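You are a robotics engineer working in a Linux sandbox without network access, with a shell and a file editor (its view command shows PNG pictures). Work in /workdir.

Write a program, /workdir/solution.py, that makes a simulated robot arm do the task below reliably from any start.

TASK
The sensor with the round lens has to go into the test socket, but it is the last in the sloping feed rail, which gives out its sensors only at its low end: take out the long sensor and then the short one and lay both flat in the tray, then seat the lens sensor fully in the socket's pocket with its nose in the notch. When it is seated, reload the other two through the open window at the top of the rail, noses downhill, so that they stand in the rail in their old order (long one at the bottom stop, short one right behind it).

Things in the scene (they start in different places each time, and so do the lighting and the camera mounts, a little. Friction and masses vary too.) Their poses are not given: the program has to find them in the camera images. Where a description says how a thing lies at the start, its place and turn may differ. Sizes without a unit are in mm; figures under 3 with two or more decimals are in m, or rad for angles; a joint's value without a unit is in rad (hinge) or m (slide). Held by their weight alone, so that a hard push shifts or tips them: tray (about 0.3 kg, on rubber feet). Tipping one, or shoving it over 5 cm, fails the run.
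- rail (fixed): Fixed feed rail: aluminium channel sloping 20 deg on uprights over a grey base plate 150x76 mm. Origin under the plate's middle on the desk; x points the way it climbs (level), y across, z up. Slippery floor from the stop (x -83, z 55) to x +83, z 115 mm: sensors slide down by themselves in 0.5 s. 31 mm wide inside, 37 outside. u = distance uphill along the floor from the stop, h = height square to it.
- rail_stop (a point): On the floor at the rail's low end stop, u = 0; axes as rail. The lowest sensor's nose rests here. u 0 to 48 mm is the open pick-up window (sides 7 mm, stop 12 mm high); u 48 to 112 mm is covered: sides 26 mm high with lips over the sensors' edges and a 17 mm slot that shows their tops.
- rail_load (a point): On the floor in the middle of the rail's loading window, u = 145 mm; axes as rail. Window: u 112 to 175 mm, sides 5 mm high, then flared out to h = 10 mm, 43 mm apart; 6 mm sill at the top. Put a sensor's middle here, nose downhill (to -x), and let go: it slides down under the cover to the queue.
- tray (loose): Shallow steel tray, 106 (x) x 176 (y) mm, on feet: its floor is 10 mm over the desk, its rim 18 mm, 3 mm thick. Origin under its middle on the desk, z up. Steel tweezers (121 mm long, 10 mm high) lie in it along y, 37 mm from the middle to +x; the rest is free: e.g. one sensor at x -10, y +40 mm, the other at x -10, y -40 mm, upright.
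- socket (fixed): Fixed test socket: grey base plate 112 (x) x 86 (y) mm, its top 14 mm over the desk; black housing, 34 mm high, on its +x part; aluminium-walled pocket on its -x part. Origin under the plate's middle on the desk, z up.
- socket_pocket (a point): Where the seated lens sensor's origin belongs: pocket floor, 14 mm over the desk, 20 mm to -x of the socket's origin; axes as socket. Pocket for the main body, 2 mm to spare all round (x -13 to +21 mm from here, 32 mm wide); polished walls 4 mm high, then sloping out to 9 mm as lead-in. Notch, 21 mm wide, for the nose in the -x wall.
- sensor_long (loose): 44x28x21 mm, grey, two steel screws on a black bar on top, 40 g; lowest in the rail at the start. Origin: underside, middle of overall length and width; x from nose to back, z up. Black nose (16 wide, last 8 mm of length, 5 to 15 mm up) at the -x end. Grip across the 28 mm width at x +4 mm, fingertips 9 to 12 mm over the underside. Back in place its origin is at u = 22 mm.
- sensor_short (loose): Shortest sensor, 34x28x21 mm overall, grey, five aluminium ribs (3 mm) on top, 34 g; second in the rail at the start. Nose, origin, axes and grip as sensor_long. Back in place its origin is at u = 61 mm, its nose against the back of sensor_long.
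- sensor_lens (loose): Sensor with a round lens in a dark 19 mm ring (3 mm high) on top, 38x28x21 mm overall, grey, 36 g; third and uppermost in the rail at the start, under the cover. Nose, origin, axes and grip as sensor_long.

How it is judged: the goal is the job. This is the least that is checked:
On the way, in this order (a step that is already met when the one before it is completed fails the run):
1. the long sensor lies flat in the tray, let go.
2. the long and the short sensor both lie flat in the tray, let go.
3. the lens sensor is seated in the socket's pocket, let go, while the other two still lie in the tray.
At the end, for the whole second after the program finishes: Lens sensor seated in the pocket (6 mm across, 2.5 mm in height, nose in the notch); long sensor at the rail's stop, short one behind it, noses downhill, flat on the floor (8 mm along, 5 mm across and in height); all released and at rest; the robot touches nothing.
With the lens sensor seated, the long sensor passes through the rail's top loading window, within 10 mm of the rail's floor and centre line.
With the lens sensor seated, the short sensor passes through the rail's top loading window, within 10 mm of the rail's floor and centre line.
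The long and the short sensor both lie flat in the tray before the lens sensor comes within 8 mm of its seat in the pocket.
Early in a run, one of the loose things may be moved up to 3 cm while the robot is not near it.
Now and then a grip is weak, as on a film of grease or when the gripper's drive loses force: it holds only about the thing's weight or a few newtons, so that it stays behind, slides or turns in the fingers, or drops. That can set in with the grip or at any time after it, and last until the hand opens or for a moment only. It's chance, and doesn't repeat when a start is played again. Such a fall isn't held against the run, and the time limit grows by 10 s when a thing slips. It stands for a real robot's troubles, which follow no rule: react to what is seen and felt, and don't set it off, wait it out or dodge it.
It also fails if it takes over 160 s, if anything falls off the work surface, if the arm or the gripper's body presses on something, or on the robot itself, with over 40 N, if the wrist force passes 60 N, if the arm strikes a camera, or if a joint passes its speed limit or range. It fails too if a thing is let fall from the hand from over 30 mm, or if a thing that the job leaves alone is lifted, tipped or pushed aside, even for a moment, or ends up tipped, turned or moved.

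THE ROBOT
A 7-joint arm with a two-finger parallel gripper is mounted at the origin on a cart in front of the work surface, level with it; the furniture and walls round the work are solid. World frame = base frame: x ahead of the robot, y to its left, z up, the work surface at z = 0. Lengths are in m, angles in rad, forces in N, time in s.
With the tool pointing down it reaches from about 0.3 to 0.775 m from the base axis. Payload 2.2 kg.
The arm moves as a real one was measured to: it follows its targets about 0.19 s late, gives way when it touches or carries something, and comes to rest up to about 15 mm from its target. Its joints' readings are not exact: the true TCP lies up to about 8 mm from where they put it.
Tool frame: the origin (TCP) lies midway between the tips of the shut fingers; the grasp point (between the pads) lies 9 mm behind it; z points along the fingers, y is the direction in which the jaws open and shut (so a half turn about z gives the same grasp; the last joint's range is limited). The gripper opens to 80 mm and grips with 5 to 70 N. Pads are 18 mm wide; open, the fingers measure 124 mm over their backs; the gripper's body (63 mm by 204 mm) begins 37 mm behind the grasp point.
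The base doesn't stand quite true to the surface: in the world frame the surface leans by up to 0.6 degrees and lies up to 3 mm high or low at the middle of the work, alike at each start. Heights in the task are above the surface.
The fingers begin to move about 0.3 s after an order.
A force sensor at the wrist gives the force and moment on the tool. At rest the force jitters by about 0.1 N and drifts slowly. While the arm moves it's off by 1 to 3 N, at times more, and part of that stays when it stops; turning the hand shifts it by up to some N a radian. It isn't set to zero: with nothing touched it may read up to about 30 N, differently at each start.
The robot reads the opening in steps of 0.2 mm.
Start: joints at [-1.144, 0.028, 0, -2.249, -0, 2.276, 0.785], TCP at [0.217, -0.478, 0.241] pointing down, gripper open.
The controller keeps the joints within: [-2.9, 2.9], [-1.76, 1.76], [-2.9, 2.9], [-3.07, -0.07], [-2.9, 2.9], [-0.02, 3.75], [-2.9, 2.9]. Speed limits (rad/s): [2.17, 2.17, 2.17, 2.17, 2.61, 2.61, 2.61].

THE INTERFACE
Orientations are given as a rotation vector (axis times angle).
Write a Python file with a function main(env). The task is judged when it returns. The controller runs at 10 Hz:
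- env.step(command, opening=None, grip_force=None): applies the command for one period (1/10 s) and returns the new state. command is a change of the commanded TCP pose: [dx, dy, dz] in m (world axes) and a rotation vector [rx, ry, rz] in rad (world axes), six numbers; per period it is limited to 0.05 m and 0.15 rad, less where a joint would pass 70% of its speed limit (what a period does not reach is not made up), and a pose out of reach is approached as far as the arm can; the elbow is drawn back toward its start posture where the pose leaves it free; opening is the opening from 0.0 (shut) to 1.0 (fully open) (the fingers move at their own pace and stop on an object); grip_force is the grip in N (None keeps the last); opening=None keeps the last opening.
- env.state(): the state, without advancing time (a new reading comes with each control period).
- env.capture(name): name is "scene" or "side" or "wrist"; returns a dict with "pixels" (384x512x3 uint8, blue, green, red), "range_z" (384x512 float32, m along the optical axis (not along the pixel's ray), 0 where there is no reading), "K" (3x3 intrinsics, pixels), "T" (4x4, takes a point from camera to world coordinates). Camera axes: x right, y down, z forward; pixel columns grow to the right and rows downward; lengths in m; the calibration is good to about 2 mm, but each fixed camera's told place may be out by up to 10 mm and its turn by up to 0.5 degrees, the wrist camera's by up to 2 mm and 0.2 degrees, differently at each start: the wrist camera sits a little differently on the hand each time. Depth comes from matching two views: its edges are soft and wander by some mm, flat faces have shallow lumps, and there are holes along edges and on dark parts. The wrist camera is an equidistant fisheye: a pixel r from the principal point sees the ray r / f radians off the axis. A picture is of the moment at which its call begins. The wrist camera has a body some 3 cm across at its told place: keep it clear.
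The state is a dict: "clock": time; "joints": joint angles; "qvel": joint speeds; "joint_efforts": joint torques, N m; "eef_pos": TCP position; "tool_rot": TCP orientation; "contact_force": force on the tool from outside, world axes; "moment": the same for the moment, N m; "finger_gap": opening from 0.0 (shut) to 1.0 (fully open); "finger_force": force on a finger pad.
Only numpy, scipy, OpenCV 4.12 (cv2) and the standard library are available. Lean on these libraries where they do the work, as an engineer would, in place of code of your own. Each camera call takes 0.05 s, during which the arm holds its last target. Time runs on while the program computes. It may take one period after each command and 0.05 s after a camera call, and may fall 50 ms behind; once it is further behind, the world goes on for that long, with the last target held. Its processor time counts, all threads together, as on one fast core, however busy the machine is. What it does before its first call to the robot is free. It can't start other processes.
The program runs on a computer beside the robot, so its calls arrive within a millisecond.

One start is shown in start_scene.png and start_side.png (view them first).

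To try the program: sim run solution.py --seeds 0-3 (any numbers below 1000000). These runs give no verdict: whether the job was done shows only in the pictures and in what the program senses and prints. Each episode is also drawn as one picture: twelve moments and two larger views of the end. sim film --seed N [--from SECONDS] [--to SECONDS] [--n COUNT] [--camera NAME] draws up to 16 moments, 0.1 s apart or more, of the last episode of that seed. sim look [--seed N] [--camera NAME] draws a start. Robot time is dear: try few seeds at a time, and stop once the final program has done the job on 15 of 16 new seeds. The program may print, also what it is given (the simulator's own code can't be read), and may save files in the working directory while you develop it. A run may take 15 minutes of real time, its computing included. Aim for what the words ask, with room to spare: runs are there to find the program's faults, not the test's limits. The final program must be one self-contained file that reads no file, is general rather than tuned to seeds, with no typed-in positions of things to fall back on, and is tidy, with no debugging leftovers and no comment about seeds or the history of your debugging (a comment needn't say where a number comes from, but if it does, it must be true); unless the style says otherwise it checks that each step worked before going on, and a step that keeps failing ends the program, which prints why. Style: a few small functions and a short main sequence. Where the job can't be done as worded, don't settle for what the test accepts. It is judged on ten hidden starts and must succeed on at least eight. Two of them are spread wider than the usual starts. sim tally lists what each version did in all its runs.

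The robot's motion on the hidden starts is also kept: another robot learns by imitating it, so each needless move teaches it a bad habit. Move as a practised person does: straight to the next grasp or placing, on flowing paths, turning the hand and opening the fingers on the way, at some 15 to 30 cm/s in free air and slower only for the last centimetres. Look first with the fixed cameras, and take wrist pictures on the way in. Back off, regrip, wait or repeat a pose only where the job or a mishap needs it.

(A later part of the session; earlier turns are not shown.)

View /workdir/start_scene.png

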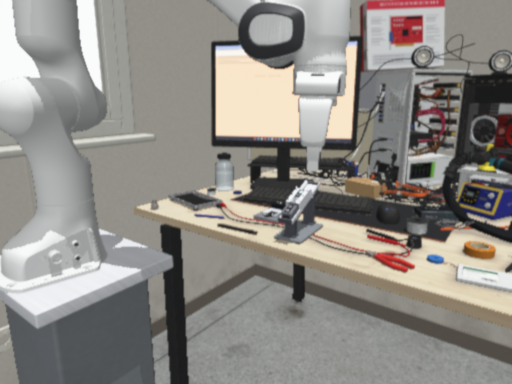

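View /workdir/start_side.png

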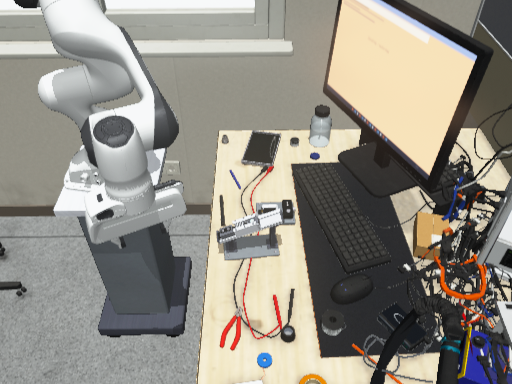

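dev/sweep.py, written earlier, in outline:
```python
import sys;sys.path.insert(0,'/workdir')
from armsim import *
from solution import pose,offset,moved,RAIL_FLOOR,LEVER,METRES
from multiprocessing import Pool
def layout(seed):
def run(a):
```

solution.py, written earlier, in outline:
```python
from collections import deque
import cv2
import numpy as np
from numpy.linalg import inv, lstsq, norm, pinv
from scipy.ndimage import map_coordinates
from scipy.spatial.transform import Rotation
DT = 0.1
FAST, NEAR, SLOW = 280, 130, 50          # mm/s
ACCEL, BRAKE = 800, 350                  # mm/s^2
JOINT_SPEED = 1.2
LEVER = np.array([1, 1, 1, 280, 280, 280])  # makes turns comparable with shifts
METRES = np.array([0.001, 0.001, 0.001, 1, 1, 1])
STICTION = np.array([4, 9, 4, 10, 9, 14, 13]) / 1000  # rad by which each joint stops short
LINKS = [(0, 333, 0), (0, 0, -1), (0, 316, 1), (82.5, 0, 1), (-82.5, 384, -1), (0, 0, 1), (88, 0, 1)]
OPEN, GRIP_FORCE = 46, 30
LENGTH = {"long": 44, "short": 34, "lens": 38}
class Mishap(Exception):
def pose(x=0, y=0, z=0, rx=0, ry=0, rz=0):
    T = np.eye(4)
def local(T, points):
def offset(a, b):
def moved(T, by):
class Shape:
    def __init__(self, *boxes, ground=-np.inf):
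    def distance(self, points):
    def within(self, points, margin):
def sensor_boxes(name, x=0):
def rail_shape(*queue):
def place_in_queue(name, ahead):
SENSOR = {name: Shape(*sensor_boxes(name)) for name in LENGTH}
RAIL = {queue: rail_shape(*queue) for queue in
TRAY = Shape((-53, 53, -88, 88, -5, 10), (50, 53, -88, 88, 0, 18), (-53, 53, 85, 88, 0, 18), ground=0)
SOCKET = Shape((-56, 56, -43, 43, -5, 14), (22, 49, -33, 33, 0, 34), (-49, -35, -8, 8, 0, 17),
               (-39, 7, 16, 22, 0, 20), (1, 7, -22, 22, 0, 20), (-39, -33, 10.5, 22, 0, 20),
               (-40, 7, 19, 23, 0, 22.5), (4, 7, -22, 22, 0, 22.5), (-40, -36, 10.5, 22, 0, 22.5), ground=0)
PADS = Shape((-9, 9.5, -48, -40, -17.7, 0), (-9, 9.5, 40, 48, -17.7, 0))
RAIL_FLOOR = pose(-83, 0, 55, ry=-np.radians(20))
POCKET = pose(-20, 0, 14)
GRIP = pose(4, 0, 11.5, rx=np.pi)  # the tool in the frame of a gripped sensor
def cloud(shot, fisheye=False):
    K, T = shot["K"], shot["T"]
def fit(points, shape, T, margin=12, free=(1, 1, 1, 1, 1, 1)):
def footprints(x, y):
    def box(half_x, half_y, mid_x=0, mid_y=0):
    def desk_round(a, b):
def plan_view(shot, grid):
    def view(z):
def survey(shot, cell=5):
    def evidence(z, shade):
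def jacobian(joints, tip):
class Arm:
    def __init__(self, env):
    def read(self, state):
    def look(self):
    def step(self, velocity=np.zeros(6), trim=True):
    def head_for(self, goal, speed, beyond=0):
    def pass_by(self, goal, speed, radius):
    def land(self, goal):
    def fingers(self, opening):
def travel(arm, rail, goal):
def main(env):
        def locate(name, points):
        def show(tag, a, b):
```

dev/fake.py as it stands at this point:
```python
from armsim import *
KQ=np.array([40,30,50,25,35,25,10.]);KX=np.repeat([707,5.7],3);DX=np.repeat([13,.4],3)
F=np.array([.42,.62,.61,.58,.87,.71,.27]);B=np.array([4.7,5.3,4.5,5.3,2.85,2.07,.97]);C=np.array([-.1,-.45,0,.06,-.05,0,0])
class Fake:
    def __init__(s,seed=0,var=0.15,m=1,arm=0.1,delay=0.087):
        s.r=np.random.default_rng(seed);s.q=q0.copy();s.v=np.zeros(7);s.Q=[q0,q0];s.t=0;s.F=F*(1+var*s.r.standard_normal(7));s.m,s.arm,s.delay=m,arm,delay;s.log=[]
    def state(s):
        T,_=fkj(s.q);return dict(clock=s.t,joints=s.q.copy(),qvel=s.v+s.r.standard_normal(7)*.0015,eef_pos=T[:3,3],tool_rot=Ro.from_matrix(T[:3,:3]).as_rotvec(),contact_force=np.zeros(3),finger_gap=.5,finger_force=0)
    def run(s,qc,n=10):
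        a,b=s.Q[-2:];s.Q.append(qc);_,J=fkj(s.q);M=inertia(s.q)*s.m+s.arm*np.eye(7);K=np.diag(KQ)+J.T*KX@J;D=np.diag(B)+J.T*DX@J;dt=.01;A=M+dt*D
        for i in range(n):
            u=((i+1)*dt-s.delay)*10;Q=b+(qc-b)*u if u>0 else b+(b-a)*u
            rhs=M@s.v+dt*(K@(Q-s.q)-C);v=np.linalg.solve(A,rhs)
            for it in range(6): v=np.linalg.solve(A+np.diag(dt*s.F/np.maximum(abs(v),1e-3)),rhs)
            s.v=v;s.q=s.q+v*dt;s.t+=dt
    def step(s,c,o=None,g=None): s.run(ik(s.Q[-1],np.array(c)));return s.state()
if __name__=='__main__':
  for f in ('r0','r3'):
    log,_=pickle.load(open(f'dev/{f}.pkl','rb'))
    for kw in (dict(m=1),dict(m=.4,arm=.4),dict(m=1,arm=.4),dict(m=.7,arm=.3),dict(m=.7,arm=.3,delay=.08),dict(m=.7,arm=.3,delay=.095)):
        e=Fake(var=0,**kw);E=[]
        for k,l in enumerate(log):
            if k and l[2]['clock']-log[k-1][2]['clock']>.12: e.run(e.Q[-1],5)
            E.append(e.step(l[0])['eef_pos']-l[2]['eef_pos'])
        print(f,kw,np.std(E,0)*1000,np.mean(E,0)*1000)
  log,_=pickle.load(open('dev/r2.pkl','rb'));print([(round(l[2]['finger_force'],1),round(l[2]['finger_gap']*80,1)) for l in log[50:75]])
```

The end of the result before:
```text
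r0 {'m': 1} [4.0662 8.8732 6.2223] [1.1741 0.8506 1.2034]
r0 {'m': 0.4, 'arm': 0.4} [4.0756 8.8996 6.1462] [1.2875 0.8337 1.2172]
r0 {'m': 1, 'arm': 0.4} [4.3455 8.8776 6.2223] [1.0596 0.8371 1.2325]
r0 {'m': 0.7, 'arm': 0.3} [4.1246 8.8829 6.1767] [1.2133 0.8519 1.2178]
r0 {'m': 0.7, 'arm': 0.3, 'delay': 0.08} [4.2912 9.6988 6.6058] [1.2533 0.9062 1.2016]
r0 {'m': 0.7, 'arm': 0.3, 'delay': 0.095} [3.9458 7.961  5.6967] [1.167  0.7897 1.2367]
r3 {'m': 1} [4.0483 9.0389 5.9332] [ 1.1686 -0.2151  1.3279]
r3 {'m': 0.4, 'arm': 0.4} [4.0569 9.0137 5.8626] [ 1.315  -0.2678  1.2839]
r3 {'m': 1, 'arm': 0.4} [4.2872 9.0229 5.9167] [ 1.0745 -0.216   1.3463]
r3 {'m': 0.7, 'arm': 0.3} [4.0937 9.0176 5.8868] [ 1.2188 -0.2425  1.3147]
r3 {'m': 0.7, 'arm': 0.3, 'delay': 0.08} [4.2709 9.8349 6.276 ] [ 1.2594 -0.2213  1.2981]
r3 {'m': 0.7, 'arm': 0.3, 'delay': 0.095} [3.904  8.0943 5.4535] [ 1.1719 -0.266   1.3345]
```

```bash
cd /workdir; sed -i 's/\[707,5.7\]/[150,5.3]/; s/\[13,.4\]/[7.3,.65]/' dev/fake.py; cat > dev/id5.py <<'E'
import fake
from fake import *
from scipy.optimize import least_squares
from multiprocessing import Pool
D=[load(f) for f in ('r1','r3')];W=np.array([1,1,1,.2,.2,.2])*1000
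TM=[[fkj(x)[0] for x in d[2]] for d in D]
def res(p):
    fake.F,fake.B,fake.C=p[:7],p[7:14],p[14:21];fake.KX=np.repeat(p[21:23],3);fake.DX=np.repeat(p[23:25],3);E=[]
    for (t,Q,q,qd,_),tm in zip(D,TM):
        e=Fake(var=0,m=p[25],arm=p[26],delay=p[27])
        for k in range(300):
            if k and t[k]-t[k-1]>.12: e.run(e.Q[-1],5);e.Q[-2]=e.Q[-1]
            e.run(Q[k]);T=fkj(e.q)[0];U=tm[k];E.append(np.r_[U[:3,3]-T[:3,3],Ro.from_matrix(U[:3,:3]@T[:3,:3].T).as_rotvec()]*W)
    return np.ravel(E)
p=np.r_[F,B,C,150,5.3,7.3,.65,.7,.1,.08];sc=np.r_[[.2]*7,[1]*7,[.2]*7,50,2,3,.3,.2,.05,.02];p0=p.copy()
with Pool(4) as P:
  for it in range(7):
    R=P.map(res,[p]+[p+e*sc*.1 for e in np.eye(len(p))]);r=R[0];print(r.reshape(-1,6).std(0))
    J=(np.array(R[1:])-r).T*10;w=1/np.sqrt(1+(r/2)**2)
    p=p-np.linalg.lstsq(np.vstack([J*w[:,None],5*np.eye(len(p))]),np.r_[r*w,3*(p-p0)/sc],rcond=None)[0]*sc;p[26]=max(p[26],.02);p[27]=min(p[27],.098)
print(p[:21].reshape(3,7),p[21:])
E
time OMP_NUM_THREADS=1 python3 dev/id5.py
```

```text
[1.5497 2.9906 1.8528 0.6189 0.8123 0.8677]
[1.0053 1.3551 1.1127 0.527  0.5112 0.514 ]
[0.9195 1.1155 1.0746 0.5119 0.4876 0.4816]
[0.9016 1.0874 1.0832 0.5065 0.4847 0.4778]
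[0.8955 1.0825 1.0881 0.5048 0.4841 0.4772]
[0.8932 1.0813 1.0902 0.5042 0.4839 0.4771]
[0.8923 1.0809 1.091  0.5039 0.4838 0.477 ]
[[ 0.6335  0.6667  0.5985  0.5982  0.8064  0.746   0.2718]
 [ 4.5811  5.5787  5.2322  5.2888  3.6223  2.5901  1.1586]
 [-0.0613 -0.4969  0.0049  0.2033  0.0042  0.0172  0.0023]] [158.2364   5.8756  11.4263   0.8003   0.5166   0.0628   0.0808]

real	0m35.459s
user	2m5.055s
sys	0m0.177s
```

```bash
cd /workdir; python3 - <<'E'
import re
s=open('dev/fake.py').read()
s=s.replace('[150,5.3]','[158,5.9]').replace('[7.3,.65]','[11.4,.8]').replace('m=1,arm=0.1,delay=0.087','m=.52,arm=0.063,delay=0.081')
s=re.sub(r'\nF=np.*\n','\nF=np.array([.63,.67,.6,.6,.81,.75,.27]);B=np.array([4.6,5.6,5.2,5.3,3.6,2.6,1.16]);C=np.array([-.06,-.5,0,.2,0,0,0])\n',s)
open('dev/fake.py','w').write(s)
E
cat > dev/tune.py <<'E'
import sys;sys.path.insert(0,'/workdir')
from fake import Fake,fkj
from sweep import layout
from solution import *
from multiprocessing import Pool
np.set_printoptions(precision=2,suppress=True,linewidth=200)
KQ=np.diag([40,30,50,25,35,25,10]);KX=np.repeat([158,5.9],3)*METRES**2;DX=np.repeat([11.4,.8],3)*METRES**2
FR=np.array([.63,.67,.6,.6,.81,.75,.27]);B=np.array([4.6,5.6,5.2,5.3,3.6,2.6,1.16]);SAG=np.array([0,-.5,0,.2,0,0,0])
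class A:
    def __init__(s,env,p):
        s.env,s.p=env,p;s.read(env.state());s.plan=s.sent=s.last=s.tcp;s.velocity=np.zeros(6);s.trim=np.zeros(6);s.log=[]
    def read(s,st): s.state=st;s.tcp=pose(*st['eef_pos']*1000,*st['tool_rot']);s.J=fkj(st['joints'])[1]/METRES[:,None]
    def step(s,v=np.zeros(6)):
        p=s.p;J,qv=s.J,s.state['qvel'];Ji=pinv(J)
        err=offset(s.plan,s.tcp)-p['lag']*(p['mix']*s.velocity+(1-p['mix'])*J@qv)
        s.trim+=err*np.interp(norm(s.velocity*LEVER),[40,150],[p['ki'],0.03])
        rate=qv+Ji@(v-J@qv)
        tq=p['f']*FR*np.tanh((rate+p['e']*Ji@err)/p['w'])+p['b']*(B*rate+J.T@(DX*v))+SAG
        s.velocity,s.plan=v,moved(s.plan,v*DT)
        t=moved(s.plan,J@np.linalg.solve(KQ+J.T*KX@J,tq)+s.trim+p['kp']*err)
        c=offset(t,s.sent);s.read(s.env.step(c*METRES));s.sent=t;s.log.append((s.tcp,c))
    def head(s,goal,speed,beyond=0):
        BR=s.p['br'];way=offset(goal,s.plan);left=norm(way*LEVER)+1e-9
        speed=min(speed,np.sqrt(2*BR*(left+beyond)+(BR*DT)**2)-BR*DT);ch=way/left*speed-s.velocity
        s.step(s.velocity+ch/max(1,norm(ch*LEVER)/(s.p['acc']*DT)));return norm(offset(goal,s.plan)*LEVER)
    def by(s,g,v,r):
        while s.head(g,v,r*s.p['bey'])>r: pass
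def run(a):
    seed,p=a;rail,sock,tray=layout(seed);rail=rail@RAIL_FLOOR;e=Fake(seed);arm=A(e,p);G=pose(4,0,13,ry=.175)@pose(rx=np.pi);out=[]
    for X in (rail@pose(20),tray@pose(-12,40,10),rail@pose(145),sock@pose(-20,0,14)):
        arm.by(X@pose(*e.r.normal(0,5,2),75)@G,280,25);e.run(e.Q[-1],5);e.Q[-2]=e.Q[-1];k=len(arm.log);t=e.t
        arm.by(X@pose(z=22)@G,130,8)
        for i in range(25):
            arm.head(X@G,p['slow'])
            if norm(offset(X@G,arm.tcp)[:3])<1.2: break
        t=e.t-t;k1=len(arm.log)
        for i in range(5): arm.head(X@G,50)
        k2=len(arm.log);arm.by(X@pose(z=45)@G,130,12);arm.head(X@pose(z=90)@G,130)
        E=np.array([(inv(X)@T@inv(G))[:3,3] for T,_ in arm.log]);d=E[k:k1];u=E[k2:];c=np.array([x[1] for x in arm.log])
        out.append([t,abs(d[d[:,2]<10,:2]).max(),-E[k:,2].min(),abs(E[k1+2:k2]).max(),abs(u[u[:,2]<25,0]).max(),abs(u[u[:,2]<12,1]).max(),abs(np.diff(c[k1-3:k2,:3],axis=0)).mean()])
    return out
if __name__=='__main__':
  base=dict(lag=.1,mix=.5,ki=.15,f=.9,e=5,w=.015,b=1,kp=.3,br=300,acc=700,slow=50,bey=1)
  base.update(eval(sys.argv[1]))
  with Pool(4) as P:
    for ch in eval(sys.argv[2]):
        R=np.vstack(P.map(run,[(s,{**base,**ch}) for s in range(12)]));print(f'{str(ch):32}',R.mean(0),np.percentile(R,95,axis=0))
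E
echo "time, lateral in, overshoot, hold, lift x, lift y, jitter"; OMP_NUM_THREADS=1 python3 dev/tune.py "{}" "[{},{'kp':0},{'kp':.6},{'kp':1},{'ki':.05},{'ki':.25},{'lag':.08},{'lag':.12},{'mix':0},{'mix':1},{'f':.7},{'f':1},{'e':2},{'e':10},{'w':.03},{'w':.008},{'b':.7,'lag':.13},{'acc':500},{'bey':.3},{'br':200}]"
```

```text
time, lateral in, overshoot, hold, lift x, lift y, jitter
{}                               [1.62 2.32 1.57 0.93 0.98 0.51 1.  ] [2.07 3.31 2.39 1.74 1.95 0.99 1.99]
{'kp': 0}                        [1.5  2.17 0.   0.88 0.77 0.46 0.72] [1.96 3.91 0.47 1.34 1.64 0.94 1.39]
{'kp': 0.6}                      [1.89 3.54 3.82 1.49 1.55 0.88 1.44] [2.46 4.36 5.04 2.74 3.16 1.77 2.79]
{'kp': 1}                        [ 2.83 41.23  8.32 30.28 20.1  39.22 15.32] [  3.   168.62  20.78  88.39  76.99 149.85  45.04]
{'ki': 0.05}                     [1.69 2.31 2.18 1.03 1.18 0.64 0.87] [2.56 3.55 2.99 1.85 2.28 1.42 2.07]
{'ki': 0.25}                     [1.69 2.64 1.65 1.   1.16 0.59 1.01] [2.2  3.59 2.79 1.85 2.29 1.5  1.61]
{'lag': 0.08}                    [1.52 2.44 2.03 1.2  1.2  0.63 1.22] [2.06 4.06 2.77 2.14 2.43 1.23 2.27]
{'lag': 0.12}                    [1.67 2.54 1.12 0.97 0.86 0.55 0.9 ] [2.1  3.63 2.02 1.61 1.78 1.16 1.46]
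{'mix': 0}                       [1.6  2.6  2.32 1.04 1.12 0.56 1.53] [2.   3.7  3.39 1.52 2.35 1.24 2.65]
{'mix': 1}                       [1.6  2.48 1.03 1.03 0.82 0.58 0.61] [2.03 4.   1.77 1.83 1.5  1.33 1.05]
{'f': 0.7}                       [1.63 2.19 1.22 0.69 0.9  0.52 0.62] [2.06 2.98 2.17 1.12 1.96 1.25 1.05]
{'f': 1}                         [1.59 2.4  1.78 1.31 1.57 0.61 1.34] [2.1  3.37 2.77 2.39 2.8  1.06 2.56]
{'e': 2}                         [1.71 2.38 1.43 0.75 0.8  0.49 0.4 ] [2.26 3.   2.11 1.3  1.67 0.82 1.07]
{'e': 10}                        [1.72 2.9  3.05 1.37 1.26 0.71 1.54] [2.   3.72 4.04 2.34 2.4  1.62 2.41]
{'w': 0.03}                      [1.74 2.63 1.62 0.82 0.81 0.45 0.51] [2.4  3.46 2.73 1.42 1.54 0.92 1.19]
{'w': 0.008}                     [1.61 2.36 1.55 1.22 1.23 0.53 1.47] [2.16 3.64 2.42 2.12 2.44 0.94 2.62]
{'b': 0.7, 'lag': 0.13}          [1.61 2.05 0.96 0.74 0.63 0.63 0.96] [1.9  2.78 1.54 1.2  1.12 1.41 1.52]
{'acc': 500}                     [1.74 2.49 1.51 0.93 0.88 0.68 0.85] [2.17 3.53 2.41 1.73 1.84 1.38 1.75]
{'bey': 0.3}                     [1.64 2.27 2.01 1.19 1.22 0.53 1.06] [2.13 3.08 2.77 1.99 2.38 1.1  1.58]
{'br': 200}                      [1.69 2.22 1.28 0.84 0.93 0.51 0.79] [2.1  2.98 2.12 1.69 1.94 1.07 1.22]
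```

```bash
cd /workdir; echo "time, lateral in, overshoot, hold, lift x, lift y, jitter"; OMP_NUM_THREADS=1 python3 dev/tune.py "dict(kp=0,mix=1,f=.8,b=.7,lag=.13)" "[{},{'kp':.15},{'ki':.08},{'ki':.25},{'lag':.11},{'lag':.15},{'mix':0},{'f':.7},{'f':.95},{'e':3},{'e':8},{'w':.025},{'b':1,'lag':.1},{'b':.85,'lag':.11},{'b':.5,'lag':.15},{'bey':.3},{'br':200},{'br':150},{'slow':35},{'slow':70}]"
```

```text
time, lateral in, overshoot, hold, lift x, lift y, jitter
{}                               [1.36 1.6  0.1  0.72 1.29 0.77 0.43] [1.6  2.98 0.63 1.12 2.71 1.4  0.87]
{'kp': 0.15}                     [1.37 1.33 0.3  0.81 1.29 0.76 0.44] [1.6  2.46 0.77 1.25 2.58 1.38 0.68]
{'ki': 0.08}                     [1.79 2.08 0.57 0.86 1.02 0.81 0.22] [2.36 3.78 1.22 1.27 1.97 1.58 0.6 ]
{'ki': 0.25}                     [ 1.45  1.65 -0.28  0.74  1.28  0.8   0.4 ] [1.7  2.83 0.64 1.3  2.55 1.48 0.85]
{'lag': 0.11}                    [1.31 1.29 0.81 0.86 1.17 0.79 0.68] [1.63 2.32 1.31 1.39 2.41 1.47 1.12]
{'lag': 0.15}                    [ 1.76  2.22 -0.45  0.8   1.38  0.65  0.18] [2.3  3.82 0.15 1.05 2.64 1.13 0.44]
{'mix': 0}                       [ 1.63  1.74 -0.21  0.78  0.94  0.71  0.88] [1.97 2.64 0.39 1.06 2.2  1.25 1.56]
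{'f': 0.7}                       [1.37 1.67 0.06 0.65 2.26 0.84 0.34] [1.6  2.57 0.61 1.03 3.95 1.6  0.64]
{'f': 0.95}                      [1.39 1.59 0.14 0.8  0.76 0.65 0.59] [1.6  2.66 0.67 1.28 1.67 1.45 1.15]
{'e': 3}                         [1.42 1.68 0.06 0.8  1.36 0.76 0.41] [1.87 2.76 0.63 1.23 2.8  1.43 0.98]
{'e': 8}                         [1.34 1.41 0.14 0.68 1.23 0.79 0.49] [1.5  2.42 0.7  1.38 2.52 1.64 0.78]
{'w': 0.025}                     [ 1.44  1.71 -0.05  0.84  1.69  0.81  0.29] [1.76 2.94 0.6  1.29 3.11 1.51 0.63]
{'b': 1, 'lag': 0.1}             [ 1.52  2.27 -0.13  0.8   0.69  0.47  0.45] [2.36 4.12 0.45 1.36 1.71 0.92 0.87]
{'b': 0.85, 'lag': 0.11}         [1.36 1.63 0.12 0.76 0.84 0.52 0.52] [1.6  3.22 0.72 1.1  1.78 1.3  1.  ]
{'b': 0.5, 'lag': 0.15}          [1.34 1.56 0.36 0.69 2.44 0.83 0.47] [1.5  2.69 0.96 1.04 4.18 1.45 0.82]
{'bey': 0.3}                     [1.38 1.5  0.4  0.76 1.68 0.8  0.48] [1.6  2.45 0.75 1.14 3.17 1.58 0.92]
{'br': 200}                      [1.4  1.29 0.11 0.69 1.92 0.74 0.47] [1.56 2.17 0.57 1.04 3.9  1.44 0.9 ]
{'br': 150}                      [1.47 1.44 0.04 0.7  2.39 0.76 0.52] [1.6  2.52 0.44 1.05 3.94 1.42 0.92]
{'slow': 35}                     [1.54 1.06 0.41 0.78 1.43 0.82 0.42] [1.7  1.88 0.76 1.17 2.81 1.42 0.69]
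{'slow': 70}                     [1.32 2.65 0.46 0.79 1.26 0.87 0.58] [1.66 4.52 1.1  1.21 2.42 1.65 1.09]
```

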